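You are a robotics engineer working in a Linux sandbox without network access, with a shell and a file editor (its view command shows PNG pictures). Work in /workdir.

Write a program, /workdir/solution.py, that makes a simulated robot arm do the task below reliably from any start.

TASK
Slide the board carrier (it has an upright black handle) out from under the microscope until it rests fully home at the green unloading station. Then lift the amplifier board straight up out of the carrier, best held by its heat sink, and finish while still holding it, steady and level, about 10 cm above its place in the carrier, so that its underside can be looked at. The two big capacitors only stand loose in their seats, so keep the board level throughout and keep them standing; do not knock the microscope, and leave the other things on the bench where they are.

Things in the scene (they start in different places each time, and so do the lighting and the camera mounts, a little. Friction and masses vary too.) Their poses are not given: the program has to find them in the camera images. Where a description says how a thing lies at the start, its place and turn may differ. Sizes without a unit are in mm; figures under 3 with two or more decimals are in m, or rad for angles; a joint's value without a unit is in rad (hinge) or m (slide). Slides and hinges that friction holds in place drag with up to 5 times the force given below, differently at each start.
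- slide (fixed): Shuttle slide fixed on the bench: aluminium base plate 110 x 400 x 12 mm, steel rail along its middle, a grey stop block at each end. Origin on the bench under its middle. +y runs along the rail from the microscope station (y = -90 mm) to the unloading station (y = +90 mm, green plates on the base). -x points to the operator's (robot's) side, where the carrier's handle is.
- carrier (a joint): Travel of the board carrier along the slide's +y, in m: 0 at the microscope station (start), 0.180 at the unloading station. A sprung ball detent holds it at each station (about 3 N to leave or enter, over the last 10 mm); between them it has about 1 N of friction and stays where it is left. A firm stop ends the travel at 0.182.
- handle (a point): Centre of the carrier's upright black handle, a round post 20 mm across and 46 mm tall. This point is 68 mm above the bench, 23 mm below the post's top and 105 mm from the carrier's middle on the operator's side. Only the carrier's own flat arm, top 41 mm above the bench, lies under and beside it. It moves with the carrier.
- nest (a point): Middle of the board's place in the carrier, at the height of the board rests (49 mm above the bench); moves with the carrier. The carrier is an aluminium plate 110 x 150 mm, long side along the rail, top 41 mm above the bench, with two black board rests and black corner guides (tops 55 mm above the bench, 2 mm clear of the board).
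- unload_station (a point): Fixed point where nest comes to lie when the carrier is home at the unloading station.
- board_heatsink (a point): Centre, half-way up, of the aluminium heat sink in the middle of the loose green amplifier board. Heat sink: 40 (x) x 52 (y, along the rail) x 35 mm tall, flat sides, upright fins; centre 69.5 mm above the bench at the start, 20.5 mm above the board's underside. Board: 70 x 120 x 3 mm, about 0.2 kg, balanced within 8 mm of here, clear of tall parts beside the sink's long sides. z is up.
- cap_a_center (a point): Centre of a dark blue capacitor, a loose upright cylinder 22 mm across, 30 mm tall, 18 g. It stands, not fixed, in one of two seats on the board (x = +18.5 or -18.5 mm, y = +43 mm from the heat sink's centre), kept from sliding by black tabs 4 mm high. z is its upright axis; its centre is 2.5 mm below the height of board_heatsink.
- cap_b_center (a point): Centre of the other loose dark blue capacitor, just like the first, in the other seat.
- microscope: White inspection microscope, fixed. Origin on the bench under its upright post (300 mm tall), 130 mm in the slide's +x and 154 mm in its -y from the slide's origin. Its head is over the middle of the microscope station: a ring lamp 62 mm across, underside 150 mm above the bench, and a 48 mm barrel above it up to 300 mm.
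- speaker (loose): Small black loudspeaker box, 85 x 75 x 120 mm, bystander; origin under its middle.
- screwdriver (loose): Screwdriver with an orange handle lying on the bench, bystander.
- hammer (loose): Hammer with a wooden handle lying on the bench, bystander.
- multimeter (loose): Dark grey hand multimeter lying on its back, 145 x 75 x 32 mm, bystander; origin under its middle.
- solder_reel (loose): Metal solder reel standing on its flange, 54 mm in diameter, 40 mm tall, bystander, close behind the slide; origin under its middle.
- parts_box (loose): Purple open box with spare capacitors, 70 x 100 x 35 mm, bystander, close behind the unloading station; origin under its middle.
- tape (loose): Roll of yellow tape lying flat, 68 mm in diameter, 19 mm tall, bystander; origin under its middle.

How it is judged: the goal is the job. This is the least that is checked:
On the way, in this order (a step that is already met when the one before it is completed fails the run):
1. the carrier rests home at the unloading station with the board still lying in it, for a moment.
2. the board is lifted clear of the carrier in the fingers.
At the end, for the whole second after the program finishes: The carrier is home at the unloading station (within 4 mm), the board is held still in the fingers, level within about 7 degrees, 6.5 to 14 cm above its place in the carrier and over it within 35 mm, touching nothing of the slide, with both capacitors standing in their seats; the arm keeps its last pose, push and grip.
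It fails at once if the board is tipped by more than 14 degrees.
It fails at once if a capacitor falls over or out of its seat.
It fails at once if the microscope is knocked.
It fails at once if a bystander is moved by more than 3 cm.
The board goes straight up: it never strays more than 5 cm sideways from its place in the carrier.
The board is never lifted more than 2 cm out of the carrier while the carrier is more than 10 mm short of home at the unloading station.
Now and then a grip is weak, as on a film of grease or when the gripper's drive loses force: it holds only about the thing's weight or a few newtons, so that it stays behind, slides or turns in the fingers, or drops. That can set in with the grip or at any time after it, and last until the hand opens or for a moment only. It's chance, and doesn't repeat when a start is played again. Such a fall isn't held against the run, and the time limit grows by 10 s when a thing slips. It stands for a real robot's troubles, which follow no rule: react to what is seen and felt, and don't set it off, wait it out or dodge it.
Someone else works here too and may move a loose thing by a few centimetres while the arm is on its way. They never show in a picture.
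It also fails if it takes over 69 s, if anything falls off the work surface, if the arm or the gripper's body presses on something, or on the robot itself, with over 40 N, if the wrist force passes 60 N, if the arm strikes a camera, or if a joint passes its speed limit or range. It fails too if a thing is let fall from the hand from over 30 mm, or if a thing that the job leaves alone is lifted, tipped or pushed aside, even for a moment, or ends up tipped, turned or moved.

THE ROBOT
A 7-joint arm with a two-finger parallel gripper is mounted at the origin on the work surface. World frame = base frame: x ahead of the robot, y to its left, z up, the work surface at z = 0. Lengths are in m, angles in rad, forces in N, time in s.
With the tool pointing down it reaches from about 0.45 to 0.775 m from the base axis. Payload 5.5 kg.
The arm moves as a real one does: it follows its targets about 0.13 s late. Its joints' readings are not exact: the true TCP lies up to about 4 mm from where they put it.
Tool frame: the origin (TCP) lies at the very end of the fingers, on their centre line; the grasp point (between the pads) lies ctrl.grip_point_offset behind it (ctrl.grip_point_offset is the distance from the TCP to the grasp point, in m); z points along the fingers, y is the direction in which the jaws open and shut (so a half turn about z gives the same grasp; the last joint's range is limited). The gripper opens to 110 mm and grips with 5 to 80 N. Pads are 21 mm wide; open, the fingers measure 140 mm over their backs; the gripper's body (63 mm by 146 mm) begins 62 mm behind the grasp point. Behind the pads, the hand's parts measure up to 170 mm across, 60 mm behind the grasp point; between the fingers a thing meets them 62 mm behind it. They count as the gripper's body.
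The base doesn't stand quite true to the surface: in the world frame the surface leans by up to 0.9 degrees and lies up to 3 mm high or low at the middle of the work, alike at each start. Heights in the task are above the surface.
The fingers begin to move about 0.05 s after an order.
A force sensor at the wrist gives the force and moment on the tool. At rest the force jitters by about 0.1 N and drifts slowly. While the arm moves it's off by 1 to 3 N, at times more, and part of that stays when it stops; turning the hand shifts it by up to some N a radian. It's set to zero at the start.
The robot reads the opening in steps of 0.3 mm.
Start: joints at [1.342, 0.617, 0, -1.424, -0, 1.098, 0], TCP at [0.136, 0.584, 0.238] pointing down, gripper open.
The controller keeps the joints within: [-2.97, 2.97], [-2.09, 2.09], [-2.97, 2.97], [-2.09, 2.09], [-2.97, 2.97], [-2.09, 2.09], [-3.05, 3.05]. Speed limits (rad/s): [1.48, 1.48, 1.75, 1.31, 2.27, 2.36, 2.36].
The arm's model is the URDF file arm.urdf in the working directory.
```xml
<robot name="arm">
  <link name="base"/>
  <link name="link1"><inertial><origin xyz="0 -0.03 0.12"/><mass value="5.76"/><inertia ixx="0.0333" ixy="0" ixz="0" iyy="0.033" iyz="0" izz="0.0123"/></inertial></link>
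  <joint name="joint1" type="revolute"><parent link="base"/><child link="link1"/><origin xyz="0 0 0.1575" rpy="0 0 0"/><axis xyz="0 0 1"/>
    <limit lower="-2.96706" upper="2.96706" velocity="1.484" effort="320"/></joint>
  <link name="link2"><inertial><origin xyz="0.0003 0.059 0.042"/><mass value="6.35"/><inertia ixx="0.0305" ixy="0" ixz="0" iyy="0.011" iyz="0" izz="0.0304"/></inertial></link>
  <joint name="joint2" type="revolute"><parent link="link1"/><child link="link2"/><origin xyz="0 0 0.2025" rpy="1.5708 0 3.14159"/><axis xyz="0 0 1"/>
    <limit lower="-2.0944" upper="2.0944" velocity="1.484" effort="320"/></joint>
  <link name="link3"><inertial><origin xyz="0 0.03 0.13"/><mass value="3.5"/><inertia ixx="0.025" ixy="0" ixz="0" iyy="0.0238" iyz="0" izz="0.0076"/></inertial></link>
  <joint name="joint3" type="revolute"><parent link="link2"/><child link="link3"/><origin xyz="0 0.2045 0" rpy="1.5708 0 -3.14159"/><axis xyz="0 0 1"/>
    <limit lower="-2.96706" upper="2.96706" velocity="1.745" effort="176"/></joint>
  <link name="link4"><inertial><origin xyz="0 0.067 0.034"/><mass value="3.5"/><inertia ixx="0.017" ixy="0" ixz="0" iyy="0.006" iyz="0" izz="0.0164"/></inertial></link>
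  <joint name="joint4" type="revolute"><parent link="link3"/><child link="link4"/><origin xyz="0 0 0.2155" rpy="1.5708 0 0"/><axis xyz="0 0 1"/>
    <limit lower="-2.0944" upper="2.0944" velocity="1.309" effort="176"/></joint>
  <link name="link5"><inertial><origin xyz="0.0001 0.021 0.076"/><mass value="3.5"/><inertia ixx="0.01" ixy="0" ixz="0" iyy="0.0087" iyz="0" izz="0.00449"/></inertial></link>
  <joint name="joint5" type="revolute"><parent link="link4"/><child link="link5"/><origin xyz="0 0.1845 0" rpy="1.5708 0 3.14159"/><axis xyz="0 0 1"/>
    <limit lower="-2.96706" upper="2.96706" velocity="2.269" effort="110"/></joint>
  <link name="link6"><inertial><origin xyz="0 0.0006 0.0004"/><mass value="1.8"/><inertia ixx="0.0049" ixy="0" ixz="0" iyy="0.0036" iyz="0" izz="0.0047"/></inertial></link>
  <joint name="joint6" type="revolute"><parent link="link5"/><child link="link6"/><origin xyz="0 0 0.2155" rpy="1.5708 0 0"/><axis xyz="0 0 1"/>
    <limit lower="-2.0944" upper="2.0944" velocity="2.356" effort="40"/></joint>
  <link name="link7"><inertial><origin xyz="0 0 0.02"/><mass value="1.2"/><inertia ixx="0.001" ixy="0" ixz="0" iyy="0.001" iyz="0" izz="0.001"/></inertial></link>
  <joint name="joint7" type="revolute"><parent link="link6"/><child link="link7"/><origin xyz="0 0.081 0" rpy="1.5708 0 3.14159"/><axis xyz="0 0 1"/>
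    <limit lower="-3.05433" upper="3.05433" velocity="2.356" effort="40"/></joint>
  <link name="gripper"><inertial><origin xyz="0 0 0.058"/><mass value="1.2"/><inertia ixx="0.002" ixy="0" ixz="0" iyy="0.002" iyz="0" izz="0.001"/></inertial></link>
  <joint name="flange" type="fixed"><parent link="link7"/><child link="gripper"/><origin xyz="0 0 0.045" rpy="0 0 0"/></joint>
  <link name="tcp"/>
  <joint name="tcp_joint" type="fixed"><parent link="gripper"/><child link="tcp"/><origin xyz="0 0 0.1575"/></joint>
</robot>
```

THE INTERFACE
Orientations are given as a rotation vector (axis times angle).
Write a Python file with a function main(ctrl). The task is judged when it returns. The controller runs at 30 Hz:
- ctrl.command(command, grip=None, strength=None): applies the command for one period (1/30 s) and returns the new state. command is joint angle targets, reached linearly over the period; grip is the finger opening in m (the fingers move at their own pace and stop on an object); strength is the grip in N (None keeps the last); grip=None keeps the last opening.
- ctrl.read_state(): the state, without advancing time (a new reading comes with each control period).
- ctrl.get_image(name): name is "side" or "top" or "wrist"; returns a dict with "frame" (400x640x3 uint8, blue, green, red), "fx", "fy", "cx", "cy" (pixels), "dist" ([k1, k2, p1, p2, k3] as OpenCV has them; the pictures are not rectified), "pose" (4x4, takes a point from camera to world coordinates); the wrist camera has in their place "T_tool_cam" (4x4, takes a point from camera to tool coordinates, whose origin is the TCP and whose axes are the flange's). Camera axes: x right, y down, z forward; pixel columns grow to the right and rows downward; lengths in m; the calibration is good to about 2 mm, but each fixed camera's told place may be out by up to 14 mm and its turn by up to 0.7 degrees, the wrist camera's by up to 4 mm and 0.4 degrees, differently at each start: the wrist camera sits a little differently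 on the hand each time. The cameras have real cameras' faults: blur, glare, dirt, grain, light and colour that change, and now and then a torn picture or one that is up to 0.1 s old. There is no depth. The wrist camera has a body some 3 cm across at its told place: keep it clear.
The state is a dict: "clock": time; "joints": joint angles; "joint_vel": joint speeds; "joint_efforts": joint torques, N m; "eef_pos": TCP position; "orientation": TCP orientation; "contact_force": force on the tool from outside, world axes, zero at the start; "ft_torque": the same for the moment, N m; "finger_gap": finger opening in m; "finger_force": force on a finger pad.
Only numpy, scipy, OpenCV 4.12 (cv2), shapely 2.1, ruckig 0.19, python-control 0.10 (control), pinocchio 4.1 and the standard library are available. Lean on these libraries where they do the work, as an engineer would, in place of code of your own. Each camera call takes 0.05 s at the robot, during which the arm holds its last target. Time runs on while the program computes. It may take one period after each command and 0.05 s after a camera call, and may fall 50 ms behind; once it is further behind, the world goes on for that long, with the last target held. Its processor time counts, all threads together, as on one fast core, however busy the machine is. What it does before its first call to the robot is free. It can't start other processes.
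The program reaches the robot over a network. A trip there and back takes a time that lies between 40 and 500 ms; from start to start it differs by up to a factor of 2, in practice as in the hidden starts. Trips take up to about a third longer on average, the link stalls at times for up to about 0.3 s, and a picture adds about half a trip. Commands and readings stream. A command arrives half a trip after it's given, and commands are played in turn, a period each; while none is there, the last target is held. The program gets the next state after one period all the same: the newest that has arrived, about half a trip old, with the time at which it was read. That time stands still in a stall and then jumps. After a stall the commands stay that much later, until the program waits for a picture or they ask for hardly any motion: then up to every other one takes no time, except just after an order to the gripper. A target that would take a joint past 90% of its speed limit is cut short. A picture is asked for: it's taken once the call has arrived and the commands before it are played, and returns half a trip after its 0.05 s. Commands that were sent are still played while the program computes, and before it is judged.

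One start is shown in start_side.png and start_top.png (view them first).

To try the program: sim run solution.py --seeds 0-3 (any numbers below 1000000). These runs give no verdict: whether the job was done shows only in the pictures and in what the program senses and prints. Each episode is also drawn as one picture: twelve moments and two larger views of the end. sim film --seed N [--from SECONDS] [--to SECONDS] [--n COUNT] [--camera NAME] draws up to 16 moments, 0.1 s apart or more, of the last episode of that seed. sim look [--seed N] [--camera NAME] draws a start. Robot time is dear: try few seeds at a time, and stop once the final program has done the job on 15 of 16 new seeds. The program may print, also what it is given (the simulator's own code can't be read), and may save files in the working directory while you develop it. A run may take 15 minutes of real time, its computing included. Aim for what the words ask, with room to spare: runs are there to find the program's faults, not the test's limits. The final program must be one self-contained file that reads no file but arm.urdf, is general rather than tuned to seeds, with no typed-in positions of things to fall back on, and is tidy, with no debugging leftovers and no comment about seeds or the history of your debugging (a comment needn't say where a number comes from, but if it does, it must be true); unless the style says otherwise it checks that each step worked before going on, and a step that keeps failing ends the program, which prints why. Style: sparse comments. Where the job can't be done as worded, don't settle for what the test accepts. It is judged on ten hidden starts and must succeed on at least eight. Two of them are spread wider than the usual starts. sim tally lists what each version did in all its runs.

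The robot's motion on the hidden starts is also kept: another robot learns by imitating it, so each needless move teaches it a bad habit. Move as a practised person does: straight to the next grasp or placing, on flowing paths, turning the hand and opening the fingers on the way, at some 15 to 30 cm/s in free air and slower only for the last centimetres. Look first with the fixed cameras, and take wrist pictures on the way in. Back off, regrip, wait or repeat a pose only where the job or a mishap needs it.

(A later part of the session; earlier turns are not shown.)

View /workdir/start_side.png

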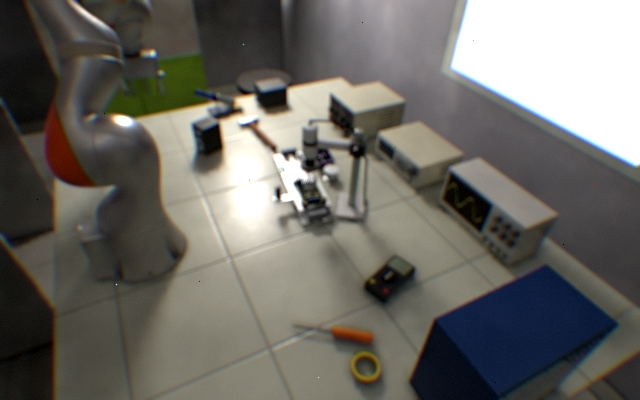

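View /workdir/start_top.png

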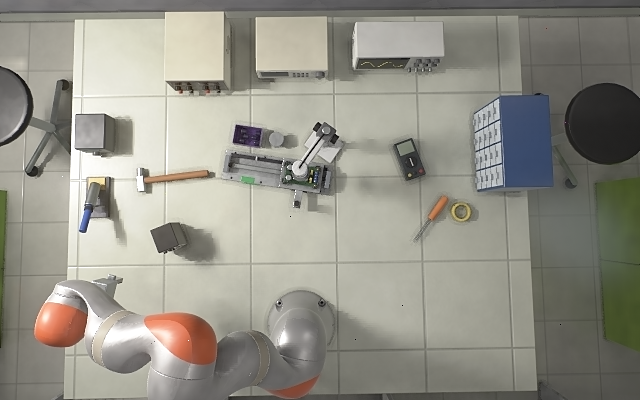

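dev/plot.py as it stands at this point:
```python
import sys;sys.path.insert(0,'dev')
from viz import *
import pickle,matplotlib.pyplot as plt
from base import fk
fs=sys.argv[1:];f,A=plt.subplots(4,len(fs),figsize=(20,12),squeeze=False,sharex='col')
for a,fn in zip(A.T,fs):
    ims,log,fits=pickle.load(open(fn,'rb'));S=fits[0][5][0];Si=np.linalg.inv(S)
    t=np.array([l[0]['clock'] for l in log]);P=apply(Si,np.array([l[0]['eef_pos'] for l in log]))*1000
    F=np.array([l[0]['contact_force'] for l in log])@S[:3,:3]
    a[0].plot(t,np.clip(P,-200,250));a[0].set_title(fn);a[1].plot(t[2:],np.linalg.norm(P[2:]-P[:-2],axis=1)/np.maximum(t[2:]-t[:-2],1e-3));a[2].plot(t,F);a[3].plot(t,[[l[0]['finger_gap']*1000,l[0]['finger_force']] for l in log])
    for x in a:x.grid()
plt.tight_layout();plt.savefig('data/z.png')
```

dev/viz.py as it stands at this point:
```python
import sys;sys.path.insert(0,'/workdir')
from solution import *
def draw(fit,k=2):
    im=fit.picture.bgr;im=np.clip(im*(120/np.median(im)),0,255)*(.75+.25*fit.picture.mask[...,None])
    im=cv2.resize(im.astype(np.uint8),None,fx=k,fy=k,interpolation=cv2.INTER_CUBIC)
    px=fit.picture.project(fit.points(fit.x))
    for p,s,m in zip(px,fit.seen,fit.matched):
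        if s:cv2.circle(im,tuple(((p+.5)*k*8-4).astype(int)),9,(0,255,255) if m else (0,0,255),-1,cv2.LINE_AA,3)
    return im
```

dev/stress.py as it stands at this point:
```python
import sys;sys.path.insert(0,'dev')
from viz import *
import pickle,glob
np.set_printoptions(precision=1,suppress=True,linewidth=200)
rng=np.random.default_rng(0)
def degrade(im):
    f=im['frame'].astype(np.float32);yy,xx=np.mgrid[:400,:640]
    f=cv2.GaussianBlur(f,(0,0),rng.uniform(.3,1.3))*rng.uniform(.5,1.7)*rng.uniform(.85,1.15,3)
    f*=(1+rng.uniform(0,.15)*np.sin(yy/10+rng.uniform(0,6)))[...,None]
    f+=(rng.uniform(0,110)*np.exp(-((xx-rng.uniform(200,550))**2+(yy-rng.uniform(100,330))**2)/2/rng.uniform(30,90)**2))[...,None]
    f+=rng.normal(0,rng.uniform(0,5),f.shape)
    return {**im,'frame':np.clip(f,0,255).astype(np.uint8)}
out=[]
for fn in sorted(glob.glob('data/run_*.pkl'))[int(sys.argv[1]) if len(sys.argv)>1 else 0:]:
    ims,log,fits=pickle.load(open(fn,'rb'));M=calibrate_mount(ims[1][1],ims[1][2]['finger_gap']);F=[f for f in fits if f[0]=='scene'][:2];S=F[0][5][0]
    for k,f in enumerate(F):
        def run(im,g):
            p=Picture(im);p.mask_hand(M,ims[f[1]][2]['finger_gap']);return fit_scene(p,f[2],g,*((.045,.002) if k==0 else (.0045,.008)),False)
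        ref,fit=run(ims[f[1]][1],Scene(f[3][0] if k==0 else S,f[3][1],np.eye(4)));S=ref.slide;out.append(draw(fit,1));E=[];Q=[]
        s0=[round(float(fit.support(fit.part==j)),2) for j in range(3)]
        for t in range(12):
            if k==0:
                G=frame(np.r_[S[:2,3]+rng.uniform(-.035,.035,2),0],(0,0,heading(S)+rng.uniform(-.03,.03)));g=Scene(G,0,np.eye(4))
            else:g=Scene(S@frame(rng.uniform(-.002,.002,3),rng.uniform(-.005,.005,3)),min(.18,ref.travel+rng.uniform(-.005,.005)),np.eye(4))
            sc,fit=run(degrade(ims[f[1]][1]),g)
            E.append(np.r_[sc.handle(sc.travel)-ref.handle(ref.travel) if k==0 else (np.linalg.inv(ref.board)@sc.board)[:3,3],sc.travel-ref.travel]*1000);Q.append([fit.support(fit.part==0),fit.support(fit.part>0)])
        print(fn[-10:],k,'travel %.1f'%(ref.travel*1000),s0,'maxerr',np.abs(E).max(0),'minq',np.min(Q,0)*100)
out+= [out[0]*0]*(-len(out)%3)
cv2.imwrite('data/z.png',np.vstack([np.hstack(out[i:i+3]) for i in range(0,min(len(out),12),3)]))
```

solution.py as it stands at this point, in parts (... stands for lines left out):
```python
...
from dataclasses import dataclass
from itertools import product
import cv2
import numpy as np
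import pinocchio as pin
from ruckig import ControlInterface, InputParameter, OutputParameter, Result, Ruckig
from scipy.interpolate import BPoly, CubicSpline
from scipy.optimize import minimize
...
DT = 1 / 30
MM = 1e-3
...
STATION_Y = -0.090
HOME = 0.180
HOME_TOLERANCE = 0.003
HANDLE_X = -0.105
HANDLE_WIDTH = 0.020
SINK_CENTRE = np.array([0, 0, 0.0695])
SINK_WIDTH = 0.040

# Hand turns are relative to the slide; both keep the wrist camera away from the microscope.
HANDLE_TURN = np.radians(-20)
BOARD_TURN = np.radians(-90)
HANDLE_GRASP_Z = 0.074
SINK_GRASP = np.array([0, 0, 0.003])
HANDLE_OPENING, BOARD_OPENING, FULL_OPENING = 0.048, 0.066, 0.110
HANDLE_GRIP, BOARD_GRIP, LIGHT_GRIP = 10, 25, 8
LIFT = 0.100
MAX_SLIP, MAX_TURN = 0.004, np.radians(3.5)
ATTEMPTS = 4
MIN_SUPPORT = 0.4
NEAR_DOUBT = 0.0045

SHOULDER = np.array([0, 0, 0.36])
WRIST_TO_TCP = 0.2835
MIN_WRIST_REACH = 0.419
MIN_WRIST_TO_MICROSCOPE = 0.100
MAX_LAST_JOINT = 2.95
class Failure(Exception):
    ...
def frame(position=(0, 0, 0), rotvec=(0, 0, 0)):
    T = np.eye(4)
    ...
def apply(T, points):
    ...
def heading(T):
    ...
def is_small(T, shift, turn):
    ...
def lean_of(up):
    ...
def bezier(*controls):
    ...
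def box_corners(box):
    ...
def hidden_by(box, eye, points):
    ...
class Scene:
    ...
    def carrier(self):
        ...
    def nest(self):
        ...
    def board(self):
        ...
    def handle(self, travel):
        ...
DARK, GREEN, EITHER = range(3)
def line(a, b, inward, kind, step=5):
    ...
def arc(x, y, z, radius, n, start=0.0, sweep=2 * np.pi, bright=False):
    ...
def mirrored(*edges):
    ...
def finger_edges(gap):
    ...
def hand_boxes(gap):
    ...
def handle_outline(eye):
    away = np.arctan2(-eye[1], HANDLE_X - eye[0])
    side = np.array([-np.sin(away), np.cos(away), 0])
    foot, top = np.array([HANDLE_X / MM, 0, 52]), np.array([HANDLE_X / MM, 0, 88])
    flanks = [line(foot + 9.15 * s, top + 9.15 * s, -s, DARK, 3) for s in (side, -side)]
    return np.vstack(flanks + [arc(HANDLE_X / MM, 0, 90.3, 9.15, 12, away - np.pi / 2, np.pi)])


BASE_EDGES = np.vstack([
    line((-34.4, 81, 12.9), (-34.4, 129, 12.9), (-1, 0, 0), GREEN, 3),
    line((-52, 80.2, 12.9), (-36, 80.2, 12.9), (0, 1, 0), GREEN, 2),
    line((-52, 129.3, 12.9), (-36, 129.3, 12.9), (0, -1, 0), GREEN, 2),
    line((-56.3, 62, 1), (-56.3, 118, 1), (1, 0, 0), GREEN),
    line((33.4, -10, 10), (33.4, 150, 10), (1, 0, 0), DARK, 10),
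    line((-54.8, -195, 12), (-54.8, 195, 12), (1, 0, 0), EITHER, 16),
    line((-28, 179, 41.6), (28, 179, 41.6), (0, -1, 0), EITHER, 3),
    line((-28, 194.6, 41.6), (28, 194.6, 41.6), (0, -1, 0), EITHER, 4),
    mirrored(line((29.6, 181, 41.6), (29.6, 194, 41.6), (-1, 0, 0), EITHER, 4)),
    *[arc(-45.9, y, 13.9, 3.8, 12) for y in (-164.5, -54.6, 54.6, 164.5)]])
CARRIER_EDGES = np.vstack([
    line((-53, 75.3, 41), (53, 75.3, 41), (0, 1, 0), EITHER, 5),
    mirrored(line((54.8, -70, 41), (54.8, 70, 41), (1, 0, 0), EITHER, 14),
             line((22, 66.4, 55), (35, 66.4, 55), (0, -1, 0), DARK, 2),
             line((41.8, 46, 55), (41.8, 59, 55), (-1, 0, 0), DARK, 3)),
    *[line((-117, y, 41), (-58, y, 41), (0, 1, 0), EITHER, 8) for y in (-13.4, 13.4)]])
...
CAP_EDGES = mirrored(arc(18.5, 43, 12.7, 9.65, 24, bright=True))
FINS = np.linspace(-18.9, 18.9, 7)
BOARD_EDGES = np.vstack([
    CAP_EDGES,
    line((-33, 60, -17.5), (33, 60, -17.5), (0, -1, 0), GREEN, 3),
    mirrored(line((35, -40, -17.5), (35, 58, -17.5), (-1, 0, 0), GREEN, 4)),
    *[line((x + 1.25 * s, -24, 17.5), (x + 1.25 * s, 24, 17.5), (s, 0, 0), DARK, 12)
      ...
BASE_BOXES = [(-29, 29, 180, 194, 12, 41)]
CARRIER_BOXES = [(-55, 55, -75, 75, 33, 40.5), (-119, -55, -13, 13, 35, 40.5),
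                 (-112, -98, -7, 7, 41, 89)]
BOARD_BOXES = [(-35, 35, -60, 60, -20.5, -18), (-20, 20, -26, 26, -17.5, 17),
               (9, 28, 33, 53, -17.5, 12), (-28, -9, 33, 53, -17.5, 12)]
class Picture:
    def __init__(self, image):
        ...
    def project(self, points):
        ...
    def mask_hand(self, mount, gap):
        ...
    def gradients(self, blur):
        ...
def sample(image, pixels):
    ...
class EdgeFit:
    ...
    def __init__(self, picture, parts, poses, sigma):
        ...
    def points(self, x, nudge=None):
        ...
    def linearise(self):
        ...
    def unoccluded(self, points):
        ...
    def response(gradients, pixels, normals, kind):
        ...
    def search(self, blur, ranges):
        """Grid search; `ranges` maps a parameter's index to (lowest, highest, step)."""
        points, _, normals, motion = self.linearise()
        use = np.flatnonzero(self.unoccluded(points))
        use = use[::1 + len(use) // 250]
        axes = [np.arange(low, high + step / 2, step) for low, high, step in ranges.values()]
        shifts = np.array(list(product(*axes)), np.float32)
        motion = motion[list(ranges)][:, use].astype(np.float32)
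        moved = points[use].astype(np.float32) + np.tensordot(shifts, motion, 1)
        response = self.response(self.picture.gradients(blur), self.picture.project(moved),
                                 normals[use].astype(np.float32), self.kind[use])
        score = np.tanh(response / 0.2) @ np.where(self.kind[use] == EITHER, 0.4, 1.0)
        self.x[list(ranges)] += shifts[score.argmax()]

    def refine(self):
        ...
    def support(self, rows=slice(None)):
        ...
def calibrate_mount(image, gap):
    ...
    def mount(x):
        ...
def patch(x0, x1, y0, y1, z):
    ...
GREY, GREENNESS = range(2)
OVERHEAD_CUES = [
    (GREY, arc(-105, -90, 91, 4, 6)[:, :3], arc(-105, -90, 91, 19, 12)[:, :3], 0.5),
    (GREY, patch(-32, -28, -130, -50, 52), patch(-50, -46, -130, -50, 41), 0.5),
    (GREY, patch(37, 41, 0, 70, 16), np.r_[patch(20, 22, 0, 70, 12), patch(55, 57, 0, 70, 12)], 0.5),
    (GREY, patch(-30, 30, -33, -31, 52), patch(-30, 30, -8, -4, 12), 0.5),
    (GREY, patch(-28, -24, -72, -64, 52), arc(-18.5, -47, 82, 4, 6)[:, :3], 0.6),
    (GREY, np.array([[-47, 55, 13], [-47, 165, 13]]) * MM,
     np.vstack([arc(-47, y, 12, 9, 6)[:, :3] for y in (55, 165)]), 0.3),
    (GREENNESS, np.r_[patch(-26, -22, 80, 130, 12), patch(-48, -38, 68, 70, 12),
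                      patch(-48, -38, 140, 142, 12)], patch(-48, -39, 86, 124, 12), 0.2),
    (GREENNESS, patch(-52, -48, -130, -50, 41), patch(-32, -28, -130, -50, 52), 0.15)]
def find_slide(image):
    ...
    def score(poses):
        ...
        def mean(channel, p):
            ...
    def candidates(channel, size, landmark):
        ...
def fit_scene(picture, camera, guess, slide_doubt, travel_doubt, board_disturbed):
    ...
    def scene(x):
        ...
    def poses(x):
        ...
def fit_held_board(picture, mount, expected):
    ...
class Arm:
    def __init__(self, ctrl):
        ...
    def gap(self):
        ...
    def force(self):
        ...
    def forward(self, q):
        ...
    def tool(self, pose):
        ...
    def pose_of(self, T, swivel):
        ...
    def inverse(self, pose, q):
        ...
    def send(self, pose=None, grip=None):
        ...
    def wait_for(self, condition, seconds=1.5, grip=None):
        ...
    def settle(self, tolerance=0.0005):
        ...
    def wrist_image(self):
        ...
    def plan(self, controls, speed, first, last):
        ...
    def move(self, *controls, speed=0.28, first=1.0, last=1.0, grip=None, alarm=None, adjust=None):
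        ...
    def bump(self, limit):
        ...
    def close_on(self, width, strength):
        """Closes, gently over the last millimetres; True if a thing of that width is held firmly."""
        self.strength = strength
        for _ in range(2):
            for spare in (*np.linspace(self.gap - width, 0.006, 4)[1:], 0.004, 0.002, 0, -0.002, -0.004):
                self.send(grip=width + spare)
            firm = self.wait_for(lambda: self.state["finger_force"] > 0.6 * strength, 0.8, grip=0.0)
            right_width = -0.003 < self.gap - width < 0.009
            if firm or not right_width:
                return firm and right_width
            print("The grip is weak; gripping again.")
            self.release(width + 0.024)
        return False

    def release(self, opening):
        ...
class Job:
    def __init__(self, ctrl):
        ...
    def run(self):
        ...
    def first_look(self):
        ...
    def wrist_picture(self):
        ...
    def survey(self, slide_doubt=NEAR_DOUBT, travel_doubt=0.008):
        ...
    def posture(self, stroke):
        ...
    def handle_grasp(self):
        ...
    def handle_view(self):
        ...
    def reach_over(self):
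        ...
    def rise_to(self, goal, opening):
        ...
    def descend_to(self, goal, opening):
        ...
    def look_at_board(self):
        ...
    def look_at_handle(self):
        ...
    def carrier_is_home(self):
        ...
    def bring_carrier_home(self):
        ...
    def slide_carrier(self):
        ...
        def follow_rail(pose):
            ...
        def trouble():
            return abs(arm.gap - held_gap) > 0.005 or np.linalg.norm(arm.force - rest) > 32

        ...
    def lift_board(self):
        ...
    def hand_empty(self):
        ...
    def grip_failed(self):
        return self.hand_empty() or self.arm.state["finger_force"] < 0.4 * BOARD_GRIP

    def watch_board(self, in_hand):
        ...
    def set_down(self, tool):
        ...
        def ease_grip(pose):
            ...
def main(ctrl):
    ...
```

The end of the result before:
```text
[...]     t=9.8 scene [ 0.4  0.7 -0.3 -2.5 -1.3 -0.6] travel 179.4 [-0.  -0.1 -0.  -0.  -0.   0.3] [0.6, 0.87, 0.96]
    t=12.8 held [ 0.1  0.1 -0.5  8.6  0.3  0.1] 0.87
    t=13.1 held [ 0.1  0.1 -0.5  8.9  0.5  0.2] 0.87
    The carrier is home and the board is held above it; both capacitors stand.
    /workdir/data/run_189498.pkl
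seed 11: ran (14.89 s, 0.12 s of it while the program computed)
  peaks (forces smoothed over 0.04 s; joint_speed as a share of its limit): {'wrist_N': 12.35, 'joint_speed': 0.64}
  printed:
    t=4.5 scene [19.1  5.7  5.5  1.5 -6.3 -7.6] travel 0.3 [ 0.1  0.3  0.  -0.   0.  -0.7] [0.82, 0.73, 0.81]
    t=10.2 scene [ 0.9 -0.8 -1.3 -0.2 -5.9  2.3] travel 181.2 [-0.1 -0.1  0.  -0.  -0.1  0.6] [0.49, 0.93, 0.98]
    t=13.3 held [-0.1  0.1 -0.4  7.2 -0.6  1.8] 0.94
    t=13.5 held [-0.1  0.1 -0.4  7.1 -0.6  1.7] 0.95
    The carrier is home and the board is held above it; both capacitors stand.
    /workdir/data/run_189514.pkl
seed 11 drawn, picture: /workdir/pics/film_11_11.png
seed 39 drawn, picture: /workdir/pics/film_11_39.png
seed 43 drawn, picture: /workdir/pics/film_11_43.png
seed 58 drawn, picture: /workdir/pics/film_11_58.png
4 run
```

```bash
cd /workdir; cat > dev/inj.py <<'E'

_st=dict(n=0,h=0,b=0,z0=None,k=0)
def _hook(s,q,g,st):
    if not s.log:return q,g,st
    r=s.log[-1][0];z=r['eef_pos'][2];S=_st
    if g is not None and g>.03 and S.get('open') and g>S['open']:S['open']=None
    if 'handle' in MODE and not S['h'] and .018<r['finger_gap']<.027 and r['finger_force']>5:
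        S['n']+=1
        if S['n']==25:S['h']=1;S['open']=.045;print('INJECT handle');return q,.045,st
    if .038<r['finger_gap']<.043 and r['finger_force']>15 and S['z0'] is None:S['z0']=z
    if S['z0'] is not None and S['b']==0:
        if 'behind' in MODE:S['b']=1;print('INJECT behind');return q,.0405,st
        if 'slide' in MODE and z>S['z0']+.04:S['b']=2;print('INJECT slide');return q,.0396,st
        if 'drop' in MODE and z>S['z0']+.02:S['b']=9;print('INJECT drop');return q,.043,st
    if S['b']==1 and z>S['z0']+.012 and g is None:S['b']=9;return q,0.,st
    if S['b']==2:
        S['k']+=1
        if S['k']==1:return q,.0412,st
        if S['k']==2:S['b']=9;return q,0.,st
    return q,g,st
E
for m in "handle behind:a" "slide:b" "drop:c"; do (cat solution.py; echo "MODE='${m%:*}'"; cat dev/inj.py dev/logger.py) > dev/inj_${m#*:}.py; done
sim run dev/inj_a.py --seeds 5; sim run dev/inj_b.py --seeds 6; sim run dev/inj_c.py --seeds 7
```

```text
seed 5: ran (26.52 s, 0.26 s of it while the program computed)
  peaks (forces smoothed over 0.04 s; joint_speed as a share of its limit): {'wrist_N': 5.87, 'joint_speed': 0.63}
  printed:
    t=3.6 scene [ 1.2  1.1  4.2 -0.9 -1.3 14.1] travel 0.2 [ 0.3  0.2  0.   0.   0.  -2.6] [0.61, 0.72, 0.76]
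    INJECT handle
    The handle slipped or the carrier stuck.
    t=8.5 scene [ 0.1 -0.   1.2  1.7 -1.5  4. ] travel 121.0 [-0.3 -1.4 -0.  -0.  -0.   5.5] [0.83, 0.66, 0.54]
    t=13.4 scene [ 0.2  0.7 -2.2  3.1 -6.6 -7.8] travel 179.2 [ 0.1 -2.1  0.   0.  -0.   5. ] [0.61, 0.89, 0.9]
    INJECT behind
    t=15.7 held [-0.1 -0.2 -3.5 13.8  0.5  0.9] 0.88
    The board stuck or slipped in the fingers.
    t=17.6 scene [ 0.2  0.   0.1  0.6 -1.1  3. ] travel 179.5 [ 0.1 -2.4 -0.3 18.1 -2.7  3.2] [0.58, 0.83, 0.87]
    t=19.9 held [ 0.1 -0.2 -5.3 -3.2  1.7  1. ] 0.89
    The board stuck or slipped in the fingers.
    t=21.8 scene [ 0.   0.1 -0.1 -0.1 -1.5  0.4] travel 179.3 [-0.1 -2.2 -0.2  8.1 -0.2  1.8] [0.55, 0.87, 0.92]
    t=24.9 held [  0.   -0.   -1.4 -24.2   0.3  -3. ] 0.85
    t=25.2 held [  0.   -0.   -1.4 -23.9   0.4  -3.2] 0.85
    The carrier is home and the board is held above it; both capacitors stand.
    /workdir/data/run_190783.pkl
seed 5 drawn, picture: /workdir/pics/film_12_5.png
1 run
seed 6: ran (19.83 s, 0.07 s of it while the program computed)
  peaks (forces smoothed over 0.04 s; joint_speed as a share of its limit): {'wrist_N': 6.34, 'joint_speed': 0.64}
  printed:
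    t=4.0 scene [ 3.5  7.   4.9 -2.5 -3.9 -5.1] travel 0.5 [0.6 0.1 0.  0.  0.  0.1] [0.8, 0.58, 0.72]
    t=9.4 scene [ 0.3  2.4 -0.6 -3.6 -3.  -0.1] travel 177.8 [-0.1 -0.2 -0.   0.  -0.   1. ] [0.56, 0.79, 0.97]
    INJECT slide
    t=12.4 held [-0.   0.2 -6.3  9.4 -0.5  2.8] 0.81
    t=12.6 held [-0.1  0.3 -6.2 11.1 -0.4  2.7] 0.82
    The board stuck or slipped in the fingers.
    t=15.2 scene [ 0.2  0.2  0.4 -3.5 -0.9  1.6] travel 177.5 [-0.3 -0.7 -0.2  6.5 -3.4 -2.9] [0.55, 0.81, 0.97]
    t=18.3 held [ 0.1  0.  -0.1 10.9  0.2  2.6] 0.8
    t=18.5 held [ 0.   0.  -0.2 11.5  0.2  1.9] 0.8
    The carrier is home and the board is held above it; both capacitors stand.
    /workdir/data/run_191505.pkl
seed 6 drawn, picture: /workdir/pics/film_13_6.png
1 run
seed 7: ran (21.86 s, 0.07 s of it while the program computed)
  peaks (forces smoothed over 0.04 s; joint_speed as a share of its limit): {'wrist_N': 6.33, 'joint_speed': 0.64}
  printed:
    t=4.0 scene [-2.9  0.8  6.  -2.4 -6.5 -1. ] travel 0.4 [ 0.2  0.1  0.   0.   0.  -0.3] [0.85, 0.69, 0.85]
    t=9.8 scene [ 0.7  0.2 -1.4 -0.7 -5.   1.7] travel 179.8 [-0.1  0.  -0.  -0.  -0.   0.2] [0.6, 0.94, 0.93]
    INJECT drop
    t=13.3 held [ -0.1   6.4 -13.2  54.1  -0.1  -1.2] 0.18
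    t=13.6 held [ -0.2   6.1 -21.5   6.6  -0.1  -0.2] 0.19
    t=13.8 held [ -0.1   6.3 -21.2   1.4  -0.   -0.2] 0.19
    t=14.1 held [ -0.2   6.2 -21.3   3.8  -0.1   0.5] 0.2
    The pictures of the held board are unclear.
    The board stuck or slipped in the fingers.
    t=17.1 scene [ 0.1  0.  -0.   0.7 -2.2  0.8] travel 179.8 [-0.9 -0.6 -0.  -5.8 -2.  -6.6] [0.53, 0.92, 0.7]
    t=20.2 held [-0.1  0.3 -0.  15.6  0.1 -0.9] 0.6
    t=20.5 held [-0.   0.3 -0.1 16.1  0.2 -0.1] 0.61
    The carrier is home and the board is held above it; the capacitors are not both seen standing.
    /workdir/data/run_192215.pkl
seed 7 drawn, picture: /workdir/pics/film_14_7.png
1 run
```

```bash
cd /workdir; python3 dev/plot.py data/run_190783.pkl data/run_191505.pkl data/run_192215.pkl
cat > dev/show.py <<'E'
import sys;sys.path.insert(0,'dev')
from viz import *
import pickle
out=[]
for fn in sys.argv[1:]:
    fn,_,sel=fn.partition(':');ims,log,fits=pickle.load(open(fn,'rb'));M=calibrate_mount(ims[1][1],ims[1][2]['finger_gap'])
    for i in (map(int,sel.split(',')) if sel else range(len(fits))):
        f=fits[i];_,im,s,q=ims[f[1]];p=Picture(im);p.mask_hand(M,s['finger_gap'])
        fit=(fit_scene(p,f[2],Scene(*f[3],np.eye(4)),*f[4]) if f[0]=='scene' else fit_held_board(p,f[2],f[3]))[-1]
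        out.append(draw(fit,1.5)[:,150:800]);print(f[0],(fit.x*1000).round(1),round(fit.support(),2))
out+=[out[0]*0]*(-len(out)%3)
cv2.imwrite('data/m0.png',np.vstack([np.hstack(out[i:i+3]) for i in range(0,len(out),3)]))
E
python3 dev/show.py data/run_191505.pkl:0,1 data/run_192215.pkl:2,3,6,7
```

View /workdir/data/z.png

View /workdir/data/m0.png

```text
scene [ 3.5  7.   4.9 -2.5 -3.9 -5.1  0.5  0.6  0.1  0.   0.   0.   0.1] 0.71
scene [ 0.3  2.4 -0.6 -3.6 -3.  -0.1 -2.2 -0.1 -0.2 -0.   0.  -0.   1. ] 0.85
held [ -0.1   6.4 -13.2  54.1  -0.1  -1.2] 0.18
held [ -0.2   6.1 -21.5   6.6  -0.1  -0.2] 0.19
scene [ 0.1  0.  -0.   0.7 -2.2  0.8 -0.  -0.9 -0.6 -0.  -5.8 -2.  -6.6] 0.75
held [-0.1  0.3 -0.  15.6  0.1 -0.9] 0.6
```

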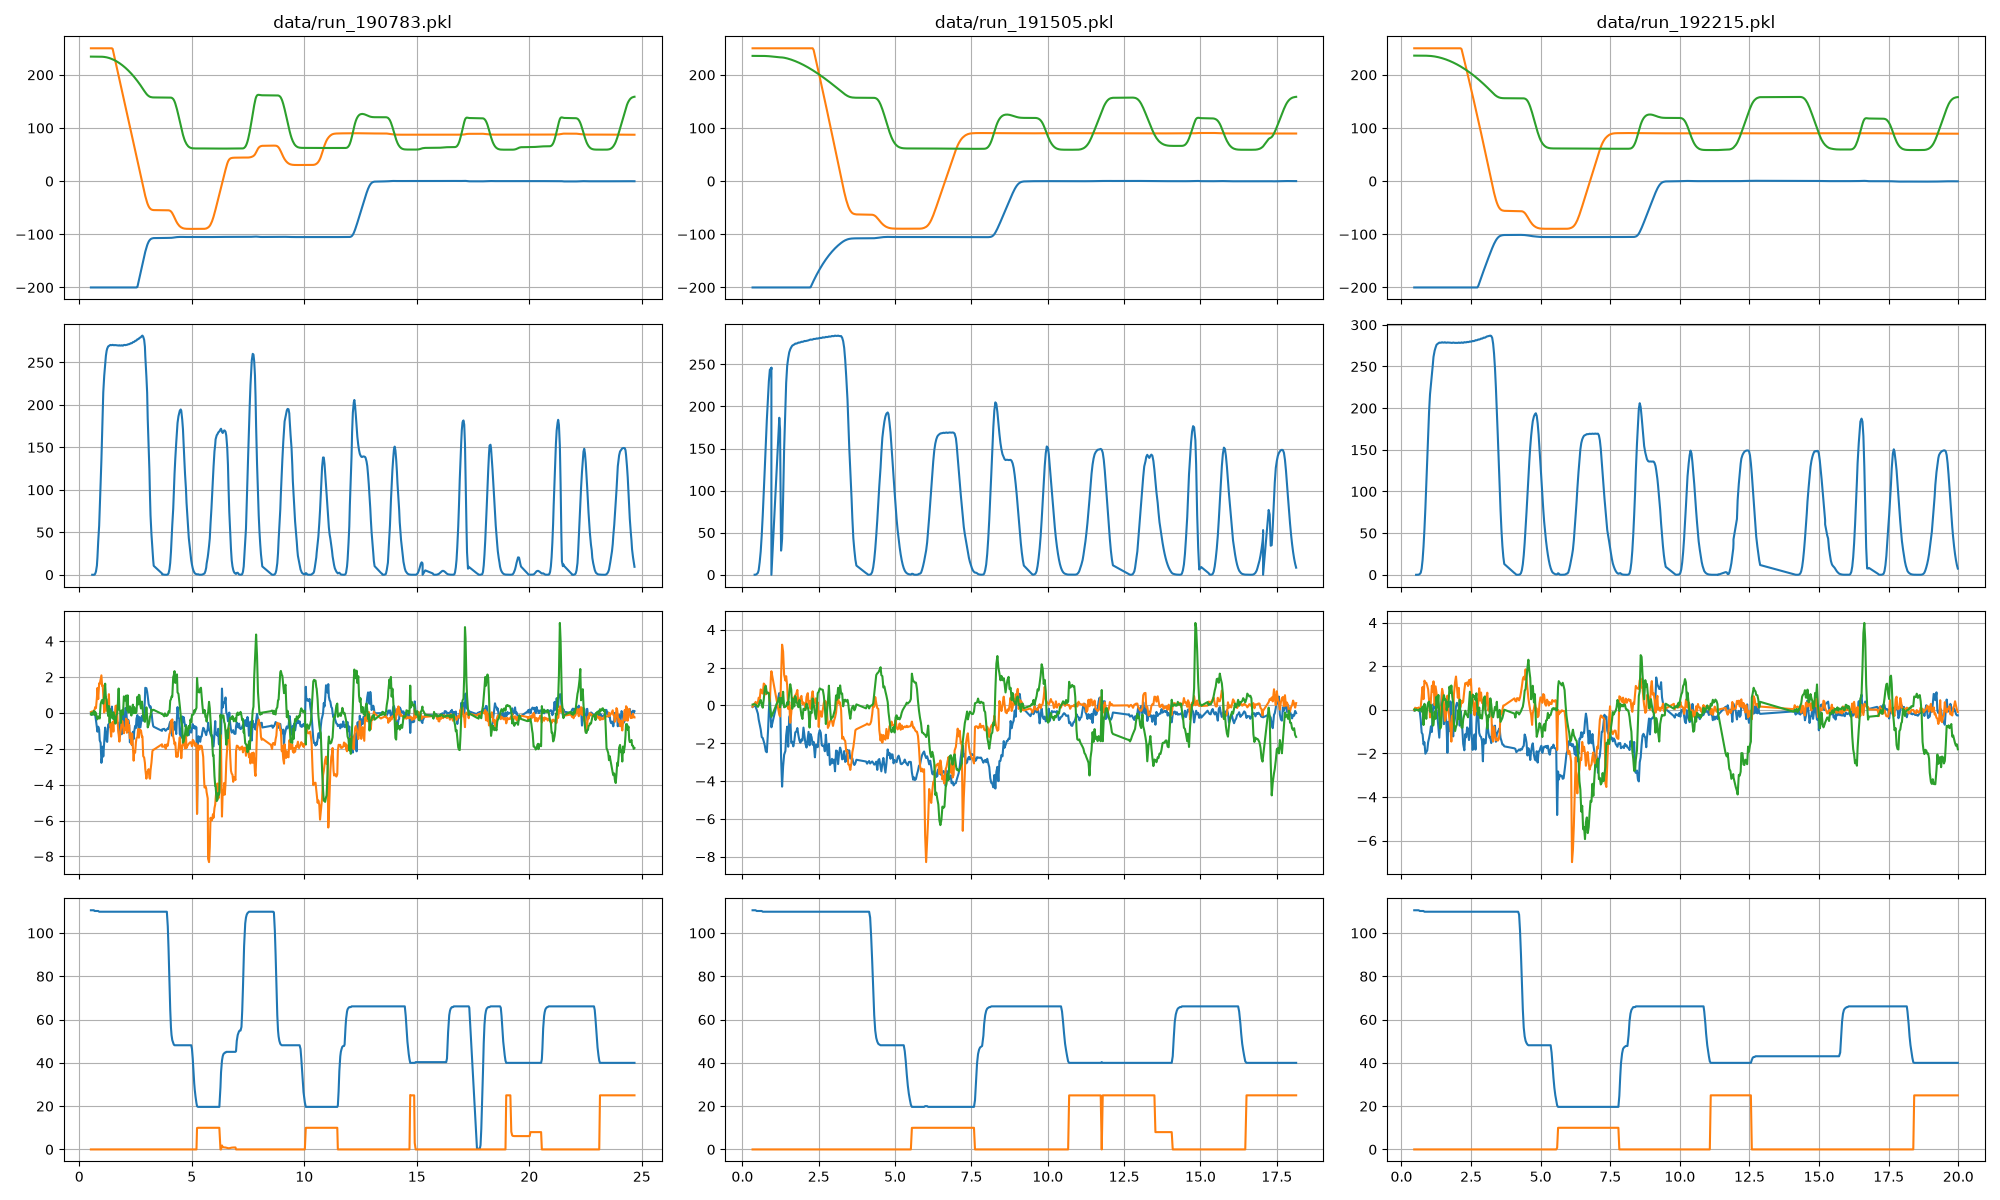

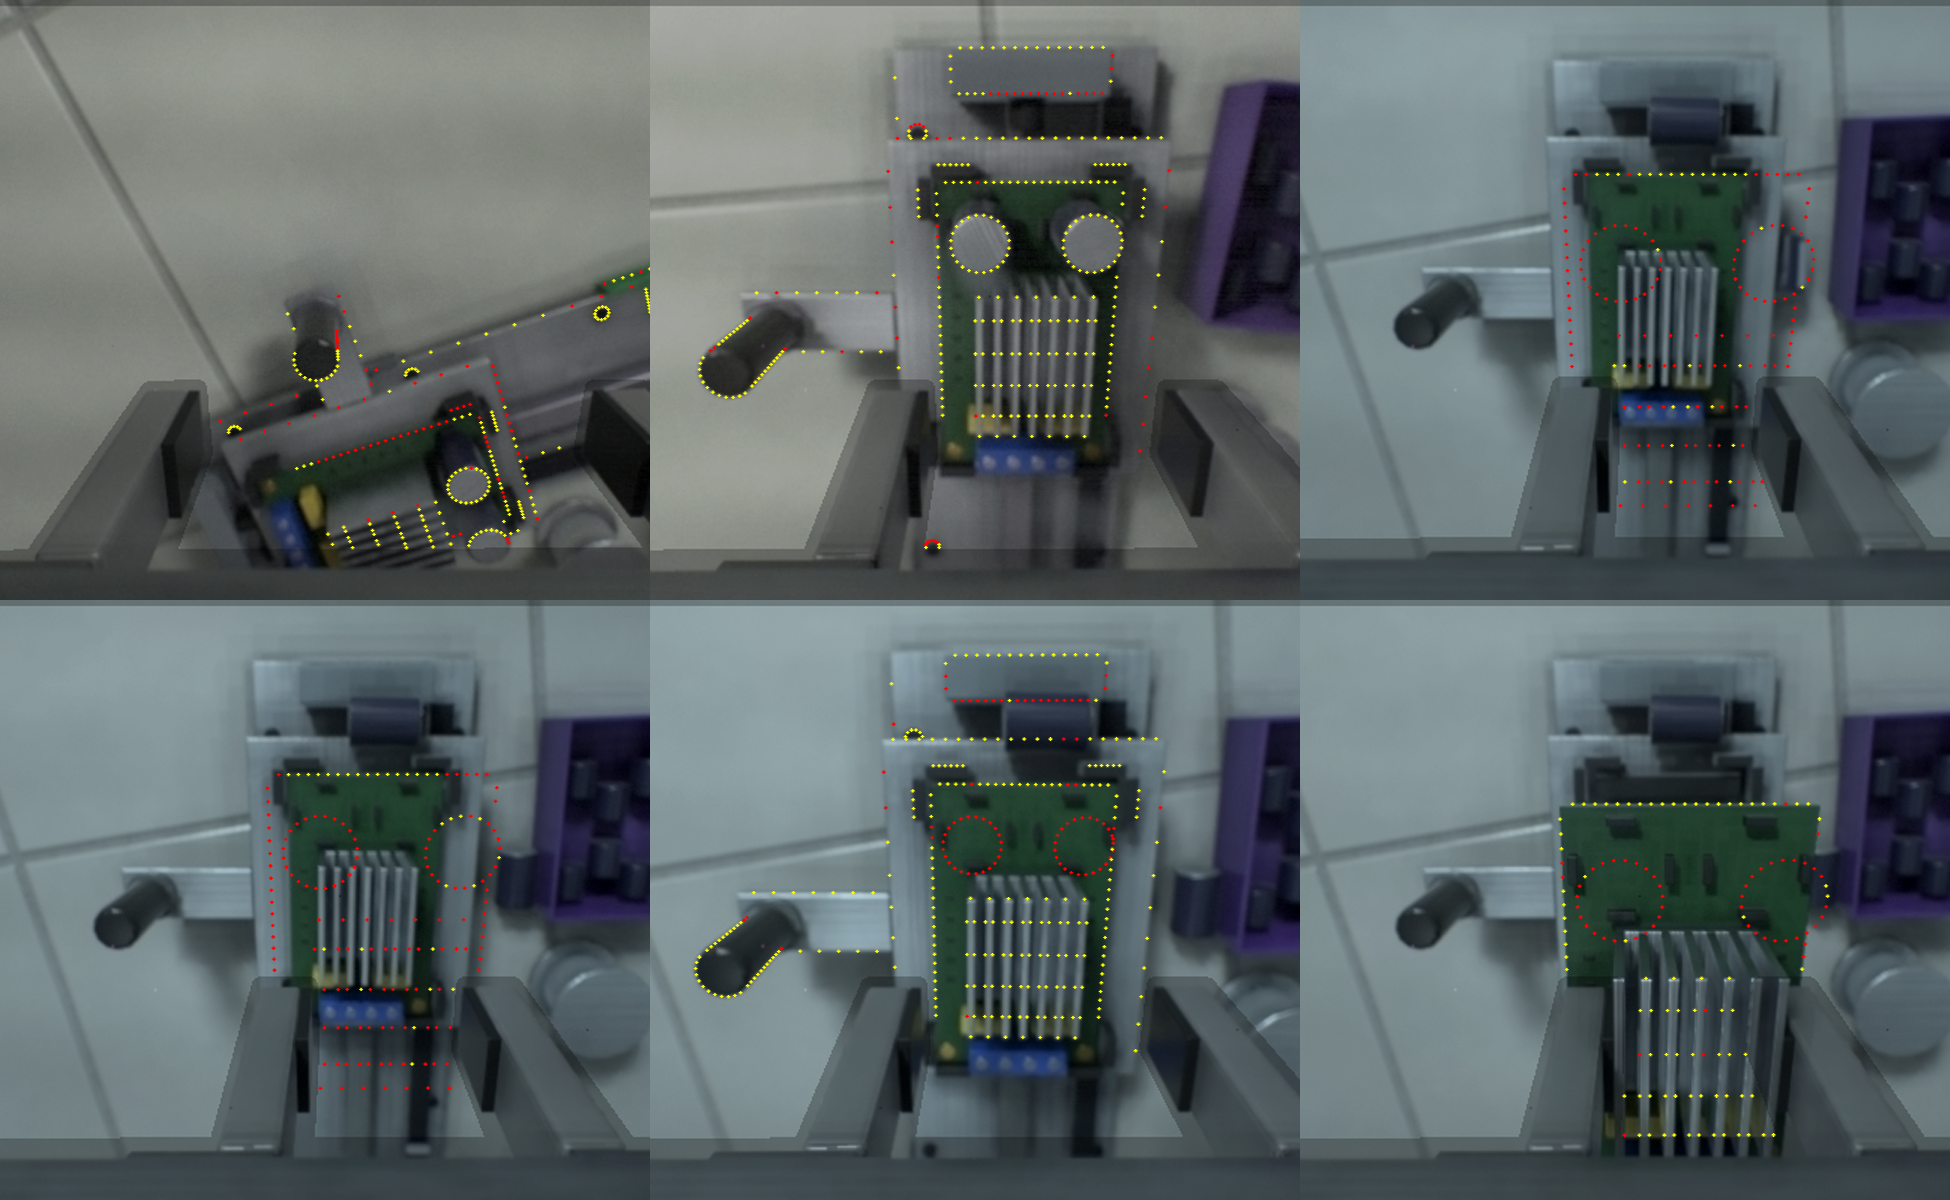

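```bash
cd /workdir; python3 - <<'E'
import pickle,numpy as np
ims,log,fits=pickle.load(open('data/run_190783.pkl','rb'))
for s,q,g,st in log:
    if 18.8<s['clock']<20.8:print(round(s['clock'],2),g if g is None else round(g,4),st,'z %.1f gap %.1f ff %.1f'%(s['eef_pos'][2]*1000,s['finger_gap']*1000,s['finger_force']),s['contact_force'].round(1),s['ft_torque'].round(3))
E
```

```text
18.81 0.036 25 z 63.4 gap 54.9 ff 0.0 [-0.  -0.3  0.1] [-0.056  0.02  -0.008]
18.84 0.0 25 z 63.3 gap 49.8 ff 0.0 [-0.1 -0.3  0.1] [-0.052  0.017 -0.006]
18.88 0.0 25 z 63.3 gap 46.4 ff 0.0 [-0.3 -0.3  0.2] [-0.051  0.023 -0.007]
18.91 0.0 25 z 63.3 gap 43.4 ff 0.0 [-0.2 -0.3  0.2] [-0.056  0.02  -0.011]
18.94 0.0 25 z 63.3 gap 41.0 ff 0.0 [-0.  -0.3  0.1] [-0.05   0.023 -0.009]
18.98 0.0 25 z 63.3 gap 40.0 ff 25.0 [-0.3 -0.6  0.4] [-0.071  0.06  -0.008]
19.01 None 25 z 63.3 gap 40.0 ff 25.0 [-0.2 -0.4  0.4] [-0.059  0.038 -0.008]
19.03 None 25 z 63.3 gap 40.0 ff 25.0 [ 0.  -0.3  0.4] [-0.049  0.044 -0.006]
19.07 None 25 z 63.3 gap 40.0 ff 25.0 [-0.1 -0.3  0.4] [-0.051  0.05  -0.006]
19.1 None 25 z 63.3 gap 40.0 ff 25.0 [-0.1 -0.3  0.4] [-0.051  0.048 -0.012]
19.14 None 25 z 63.3 gap 40.0 ff 25.0 [-0.  -0.3  0.4] [-0.054  0.045 -0.006]
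19.16 None 25 z 63.3 gap 40.0 ff 25.0 [-0.  -0.3  0.3] [-0.049  0.028 -0.016]
19.2 None 25 z 63.3 gap 40.0 ff 8.2 [ 0.  -0.3  0.1] [-0.045  0.018 -0.006]
19.24 None 25 z 63.3 gap 40.0 ff 6.5 [ 0.2 -0.1 -0.6] [-0.037  0.005 -0.018]
19.27 None 25 z 63.3 gap 40.0 ff 6.2 [-0.1 -0.4 -0.4] [-0.05   0.029 -0.023]
19.3 None 25 z 63.4 gap 40.0 ff 6.2 [ 0.  -0.3 -0.6] [-0.048  0.037 -0.023]
19.33 None 25 z 63.6 gap 40.0 ff 6.2 [-0.  -0.3 -0.7] [-0.052  0.02  -0.023]
19.37 None 25 z 63.8 gap 40.0 ff 6.2 [ 0.3 -0.2 -0.6] [-0.048  0.021 -0.02 ]
19.4 None 25 z 64.2 gap 40.0 ff 6.2 [-0.1 -0.3 -0.6] [-0.041  0.025 -0.029]
19.43 None 25 z 64.8 gap 40.0 ff 6.2 [-0.  -0.4 -0.5] [-0.053  0.047 -0.033]
19.48 None 25 z 65.6 gap 40.0 ff 6.2 [-0.2 -0.2 -0.5] [-0.048  0.085 -0.027]
19.5 None 25 z 66.1 gap 40.0 ff 6.2 [-0.5 -0.3 -0.7] [-0.049  0.098 -0.009]
19.54 None 25 z 67.0 gap 40.0 ff 6.2 [-0.2 -0.3 -0.3] [-0.054  0.09  -0.015]
19.56 None 25 z 67.2 gap 40.0 ff 6.2 [-0.2 -0.3 -0.1] [-0.046  0.085 -0.013]
19.6 None 25 z 67.7 gap 40.0 ff 6.2 [-0.2 -0.2 -0.3] [-0.044  0.087 -0.008]
19.63 None 25 z 67.9 gap 40.0 ff 6.2 [-0.2 -0.1 -0.3] [-0.039  0.074 -0.013]
19.92 None 8 z 68.3 gap 40.0 ff 6.2 [ 0.  -0.2 -0.5] [-0.043  0.025 -0.014]
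19.95 None 8 z 68.3 gap 40.0 ff 6.2 [ 0.1 -0.4 -0.4] [-0.043  0.02  -0.016]
19.98 None 8 z 68.3 gap 40.0 ff 6.2 [ 0.  -0.2 -0.4] [-0.039  0.017 -0.016]
20.02 None 8 z 68.3 gap 40.0 ff 6.2 [ 0.1 -0.4 -0.4] [-0.041  0.027 -0.013]
20.05 None 8 z 68.3 gap 40.0 ff 8.0 [-0.  -0.2 -0.3] [-0.04   0.013 -0.017]
20.09 None 8 z 68.3 gap 40.0 ff 8.0 [ 0.1 -0.3 -0.6] [-0.039  0.005 -0.012]
20.12 None 8 z 68.3 gap 40.0 ff 8.0 [ 0.2 -0.2 -1. ] [-0.024 -0.028 -0.014]
20.15 None 8 z 68.3 gap 40.0 ff 8.0 [ 0.3 -0.3 -1.1] [-0.05  -0.031 -0.014]
20.19 None 8 z 68.3 gap 40.0 ff 8.0 [ 0.2 -0.  -1.9] [-0.008 -0.016 -0.002]
20.23 None 8 z 68.4 gap 40.0 ff 8.0 [ 0.3 -0.1 -1.9] [-0.03   0.005 -0.014]
20.26 None 8 z 68.5 gap 40.0 ff 8.0 [-0.  -0.5 -1.9] [-0.083  0.006 -0.015]
20.28 None 8 z 68.5 gap 40.0 ff 8.0 [-0.1 -0.4 -2. ] [-0.079  0.011 -0.018]
20.32 None 8 z 68.7 gap 40.0 ff 8.0 [ 0.3 -0.3 -2. ] [-0.077  0.023 -0.004]
20.36 None 8 z 68.9 gap 40.0 ff 8.0 [ 0.1 -0.5 -1.8] [-0.079  0.024 -0.007]
20.39 0.066 8 z 69.0 gap 40.0 ff 8.0 [ 0.1 -0.4 -1.7] [-0.072  0.024 -0.005]
20.41 0.066 8 z 69.1 gap 40.0 ff 8.0 [-0.  -0.3 -2. ] [-0.079  0.018 -0.011]
20.45 0.066 8 z 69.2 gap 40.0 ff 8.0 [-0.  -0.3 -1.8] [-0.092  0.025 -0.016]
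20.48 0.066 8 z 69.3 gap 40.0 ff 8.0 [ 0.1 -0.2 -1.7] [-0.084  0.015 -0.012]
20.52 0.066 8 z 69.4 gap 40.0 ff 8.0 [ 0.1 -0.3 -1.9] [-0.087  0.023 -0.017]
20.56 0.066 8 z 69.4 gap 41.7 ff 0.0 [-0.  -0.5  0.4] [-0.07   0.016 -0.012]
20.58 0.066 8 z 69.5 gap 46.8 ff 0.0 [ 0.1 -0.3 -0. ] [-0.052  0.011 -0.016]
20.62 0.066 8 z 69.5 gap 55.9 ff 0.0 [ 0.1 -0.4  0. ] [-0.071  0.016 -0.016]
20.66 0.066 8 z 69.6 gap 61.7 ff 0.0 [-0.1 -0.4  0.2] [-0.058  0.013 -0.012]
20.68 0.066 8 z 69.6 gap 63.4 ff 0.0 [ 0.1 -0.3  0. ] [-0.06   0.02  -0.017]
20.72 0.066 8 z 69.6 gap 64.7 ff 0.0 [ 0.1 -0.3  0.1] [-0.061  0.012 -0.016]
20.76 0.066 8 z 69.6 gap 65.4 ff 0.0 [ 0.1 -0.3  0.1] [-0.057  0.014 -0.011]
20.79 0.066 8 z 69.6 gap 65.8 ff 0.0 [ 0.1 -0.3  0.1] [-0.06   0.015 -0.015]
```

```bash
cd /workdir; python3 - <<'E'
s=open('solution.py').read()
def rep(a,b):
    global s
    assert a in s,a
    s=s.replace(a,b)
rep('''    line((-28, 179, 41.6), (28, 179, 41.6), (0, -1, 0), EITHER, 3),
    line((-28, 194.6, 41.6), (28, 194.6, 41.6), (0, -1, 0), EITHER, 4),
    mirrored(line((29.6, 181, 41.6), (29.6, 194, 41.6), (-1, 0, 0), EITHER, 4)),
''','''    line((-5, 179, 41.6), (5, 179, 41.6), (0, -1, 0), DARK, 1.2),
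    mirrored(line((8, 179, 41.6), (28, 179, 41.6), (0, -1, 0), EITHER, 2),
             line((29.6, 181, 41.6), (29.6, 194, 41.6), (-1, 0, 0), EITHER, 4)),
''')
rep('''        self.x[list(ranges)] += shifts''','''        score -= 0.5 * (((self.x[list(ranges)] + shifts) / self.sigma[list(ranges)]) ** 2).sum(1)
        self.x[list(ranges)] += shifts''')
rep("> 0.6 * strength","> FIRM * strength");rep("< 0.4 * BOARD_GRIP","< FIRM * BOARD_GRIP");rep("LIFT = 0.100\n","FIRM = 0.7\nLIFT = 0.100\n")
rep("return abs(arm.gap - held_gap) > 0.005 or np.linalg.norm(arm.force - rest) > 32","in_jaws = HANDLE_WIDTH - 0.003 < arm.gap < held_gap + 0.003\n            return not in_jaws or np.linalg.norm(arm.force - rest) > 32")
rep("SINK_GRASP = ","SINK_GRASP = ")
open('solution.py','w').write(s)
E
OMP_NUM_THREADS=1 python3 dev/stress.py; python3 - <<'E'
import sys;sys.path.insert(0,'dev')
from viz import *
import pickle,glob
for fn in sorted(glob.glob('data/run_*')):
    ims,log,fits=pickle.load(open(fn,'rb'));g=[l[0]['finger_gap'] for l in log if l[0]['finger_gap']<.03 and l[0]['finger_force']>7];l=log[len(log)//2][0]
    print(fn,min(g),max(g),'lean',np.degrees(np.arccos(-pin.exp3(l['orientation'])[2,2])).round(1),l['joints'].round(2))
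E
```

```text
182140.pkl 0 travel -0.9 [0.8, 0.51, 0.47] maxerr [2.4 1.  1.4 0.9] minq [60.9 42.4]
182140.pkl 1 travel 181.9 [0.64, 0.69, 0.88] maxerr [0.1 0.2 0.4 1. ] minq [52.4 71.1]
182146.pkl 0 travel 0.3 [0.88, 0.85, 0.85] maxerr [1.  0.9 1.6 0.3] minq [70.6 64.2]
182146.pkl 1 travel 180.9 [0.55, 0.94, 0.96] maxerr [0.4 0.3 0.7 0.6] minq [45.7 54.5]
182190.pkl 0 travel 0.1 [0.83, 0.66, 0.76] maxerr [0.5 0.4 0.7 0.2] minq [66.  64.1]
182190.pkl 1 travel 181.7 [0.9, 0.85, 0.88] maxerr [0.1 0.1 0.2 0.2] minq [64.3 75.7]
189461.pkl 0 travel 0.3 [0.81, 0.72, 0.65] maxerr [1.2 0.4 1.3 0.9] minq [29.1 59.9]
189461.pkl 1 travel 179.6 [0.52, 0.91, 0.87] maxerr [0.  0.2 0.3 1.3] minq [45.5 77.1]
189498.pkl 0 travel 0.5 [0.83, 0.56, 0.9] maxerr [1.  0.8 0.9 0.3] minq [63.4 62. ]
189498.pkl 1 travel 180.8 [0.55, 0.87, 0.96] maxerr [0.1 0.1 0.2 1.6] minq [42.9 82.6]
189514.pkl 0 travel 0.3 [0.82, 0.73, 0.81] maxerr [1.3 1.1 1.2 0.2] minq [59.6 59.9]
189514.pkl 1 travel 181.2 [0.57, 0.93, 0.97] maxerr [0.  0.1 0.3 0.1] minq [50.  84.4]
189526.pkl 0 travel 0.2 [0.9, 0.79, 0.81] maxerr [0.6 0.3 1.  0.2] minq [64.9 68.8]
189526.pkl 1 travel 180.3 [0.52, 0.81, 0.95] maxerr [0.1 0.7 0.7 1.6] minq [47.5 71.9]
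190783.pkl 0 travel 0.2 [0.6, 0.72, 0.76] maxerr [2.8 0.8 3.  0.4] minq [37.4 54.8]
190783.pkl 1 travel 120.9 [0.81, 0.61, 0.61] maxerr [1.  0.8 1.5 0.9] minq [61.4 51.6]
191505.pkl 0 travel 0.5 [0.8, 0.58, 0.72] maxerr [0.8 0.9 0.4 0.4] minq [63.6 59.7]
191505.pkl 1 travel 180.7 [0.62, 0.78, 0.97] maxerr [0.1 0.1 0.2 1.5] minq [52.1 74. ]
192215.pkl 0 travel 0.4 [0.85, 0.69, 0.85] maxerr [1.2 0.8 0.9 0.2] minq [65.7 62.6]
192215.pkl 1 travel 181.0 [0.5, 0.93, 0.93] maxerr [0.1 0.1 0.2 1.1] minq [42.9 83. ]
data/run_182140.pkl 0.020001 0.020001 lean 0.0 [-0.32  0.77  0.32 -1.78 -0.36  0.66 -2.86]
data/run_182146.pkl 0.019662 0.020001 lean 0.0 [-0.05  0.64 -0.   -2.   -0.    0.5  -2.56]
data/run_182190.pkl 0.019662 0.020001 lean 0.0 [-0.48  0.64  0.06 -2.   -0.07  0.51 -2.91]
data/run_189461.pkl 0.019662 0.019662 lean 0.0 [ 0.46  0.68 -0.   -1.91 -0.    0.56 -2.15]
data/run_189498.pkl 0.021357 0.021357 lean 5.1 [-0.28  0.61 -0.   -2.05 -0.18  0.5  -2.79]
data/run_189514.pkl 0.019662 0.020001 lean 0.0 [-0.32  0.63 -0.   -2.02 -0.    0.5  -2.83]
data/run_189526.pkl 0.020001 0.020001 lean 0.0 [-0.94  0.89  0.56 -1.62 -0.6   0.81 -2.93]
data/run_190783.pkl 0.019662 0.020001 lean 0.0 [ 0.48  0.76  0.   -1.55  0.    0.83 -2.02]
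data/run_191505.pkl 0.019662 0.020001 lean 0.0 [ 0.22  0.69 -0.   -1.64 -0.    0.81 -1.37]
data/run_192215.pkl 0.019662 0.019662 lean 0.0 [ 0.17  0.81  0.   -1.4  -0.    0.93 -1.24]
```

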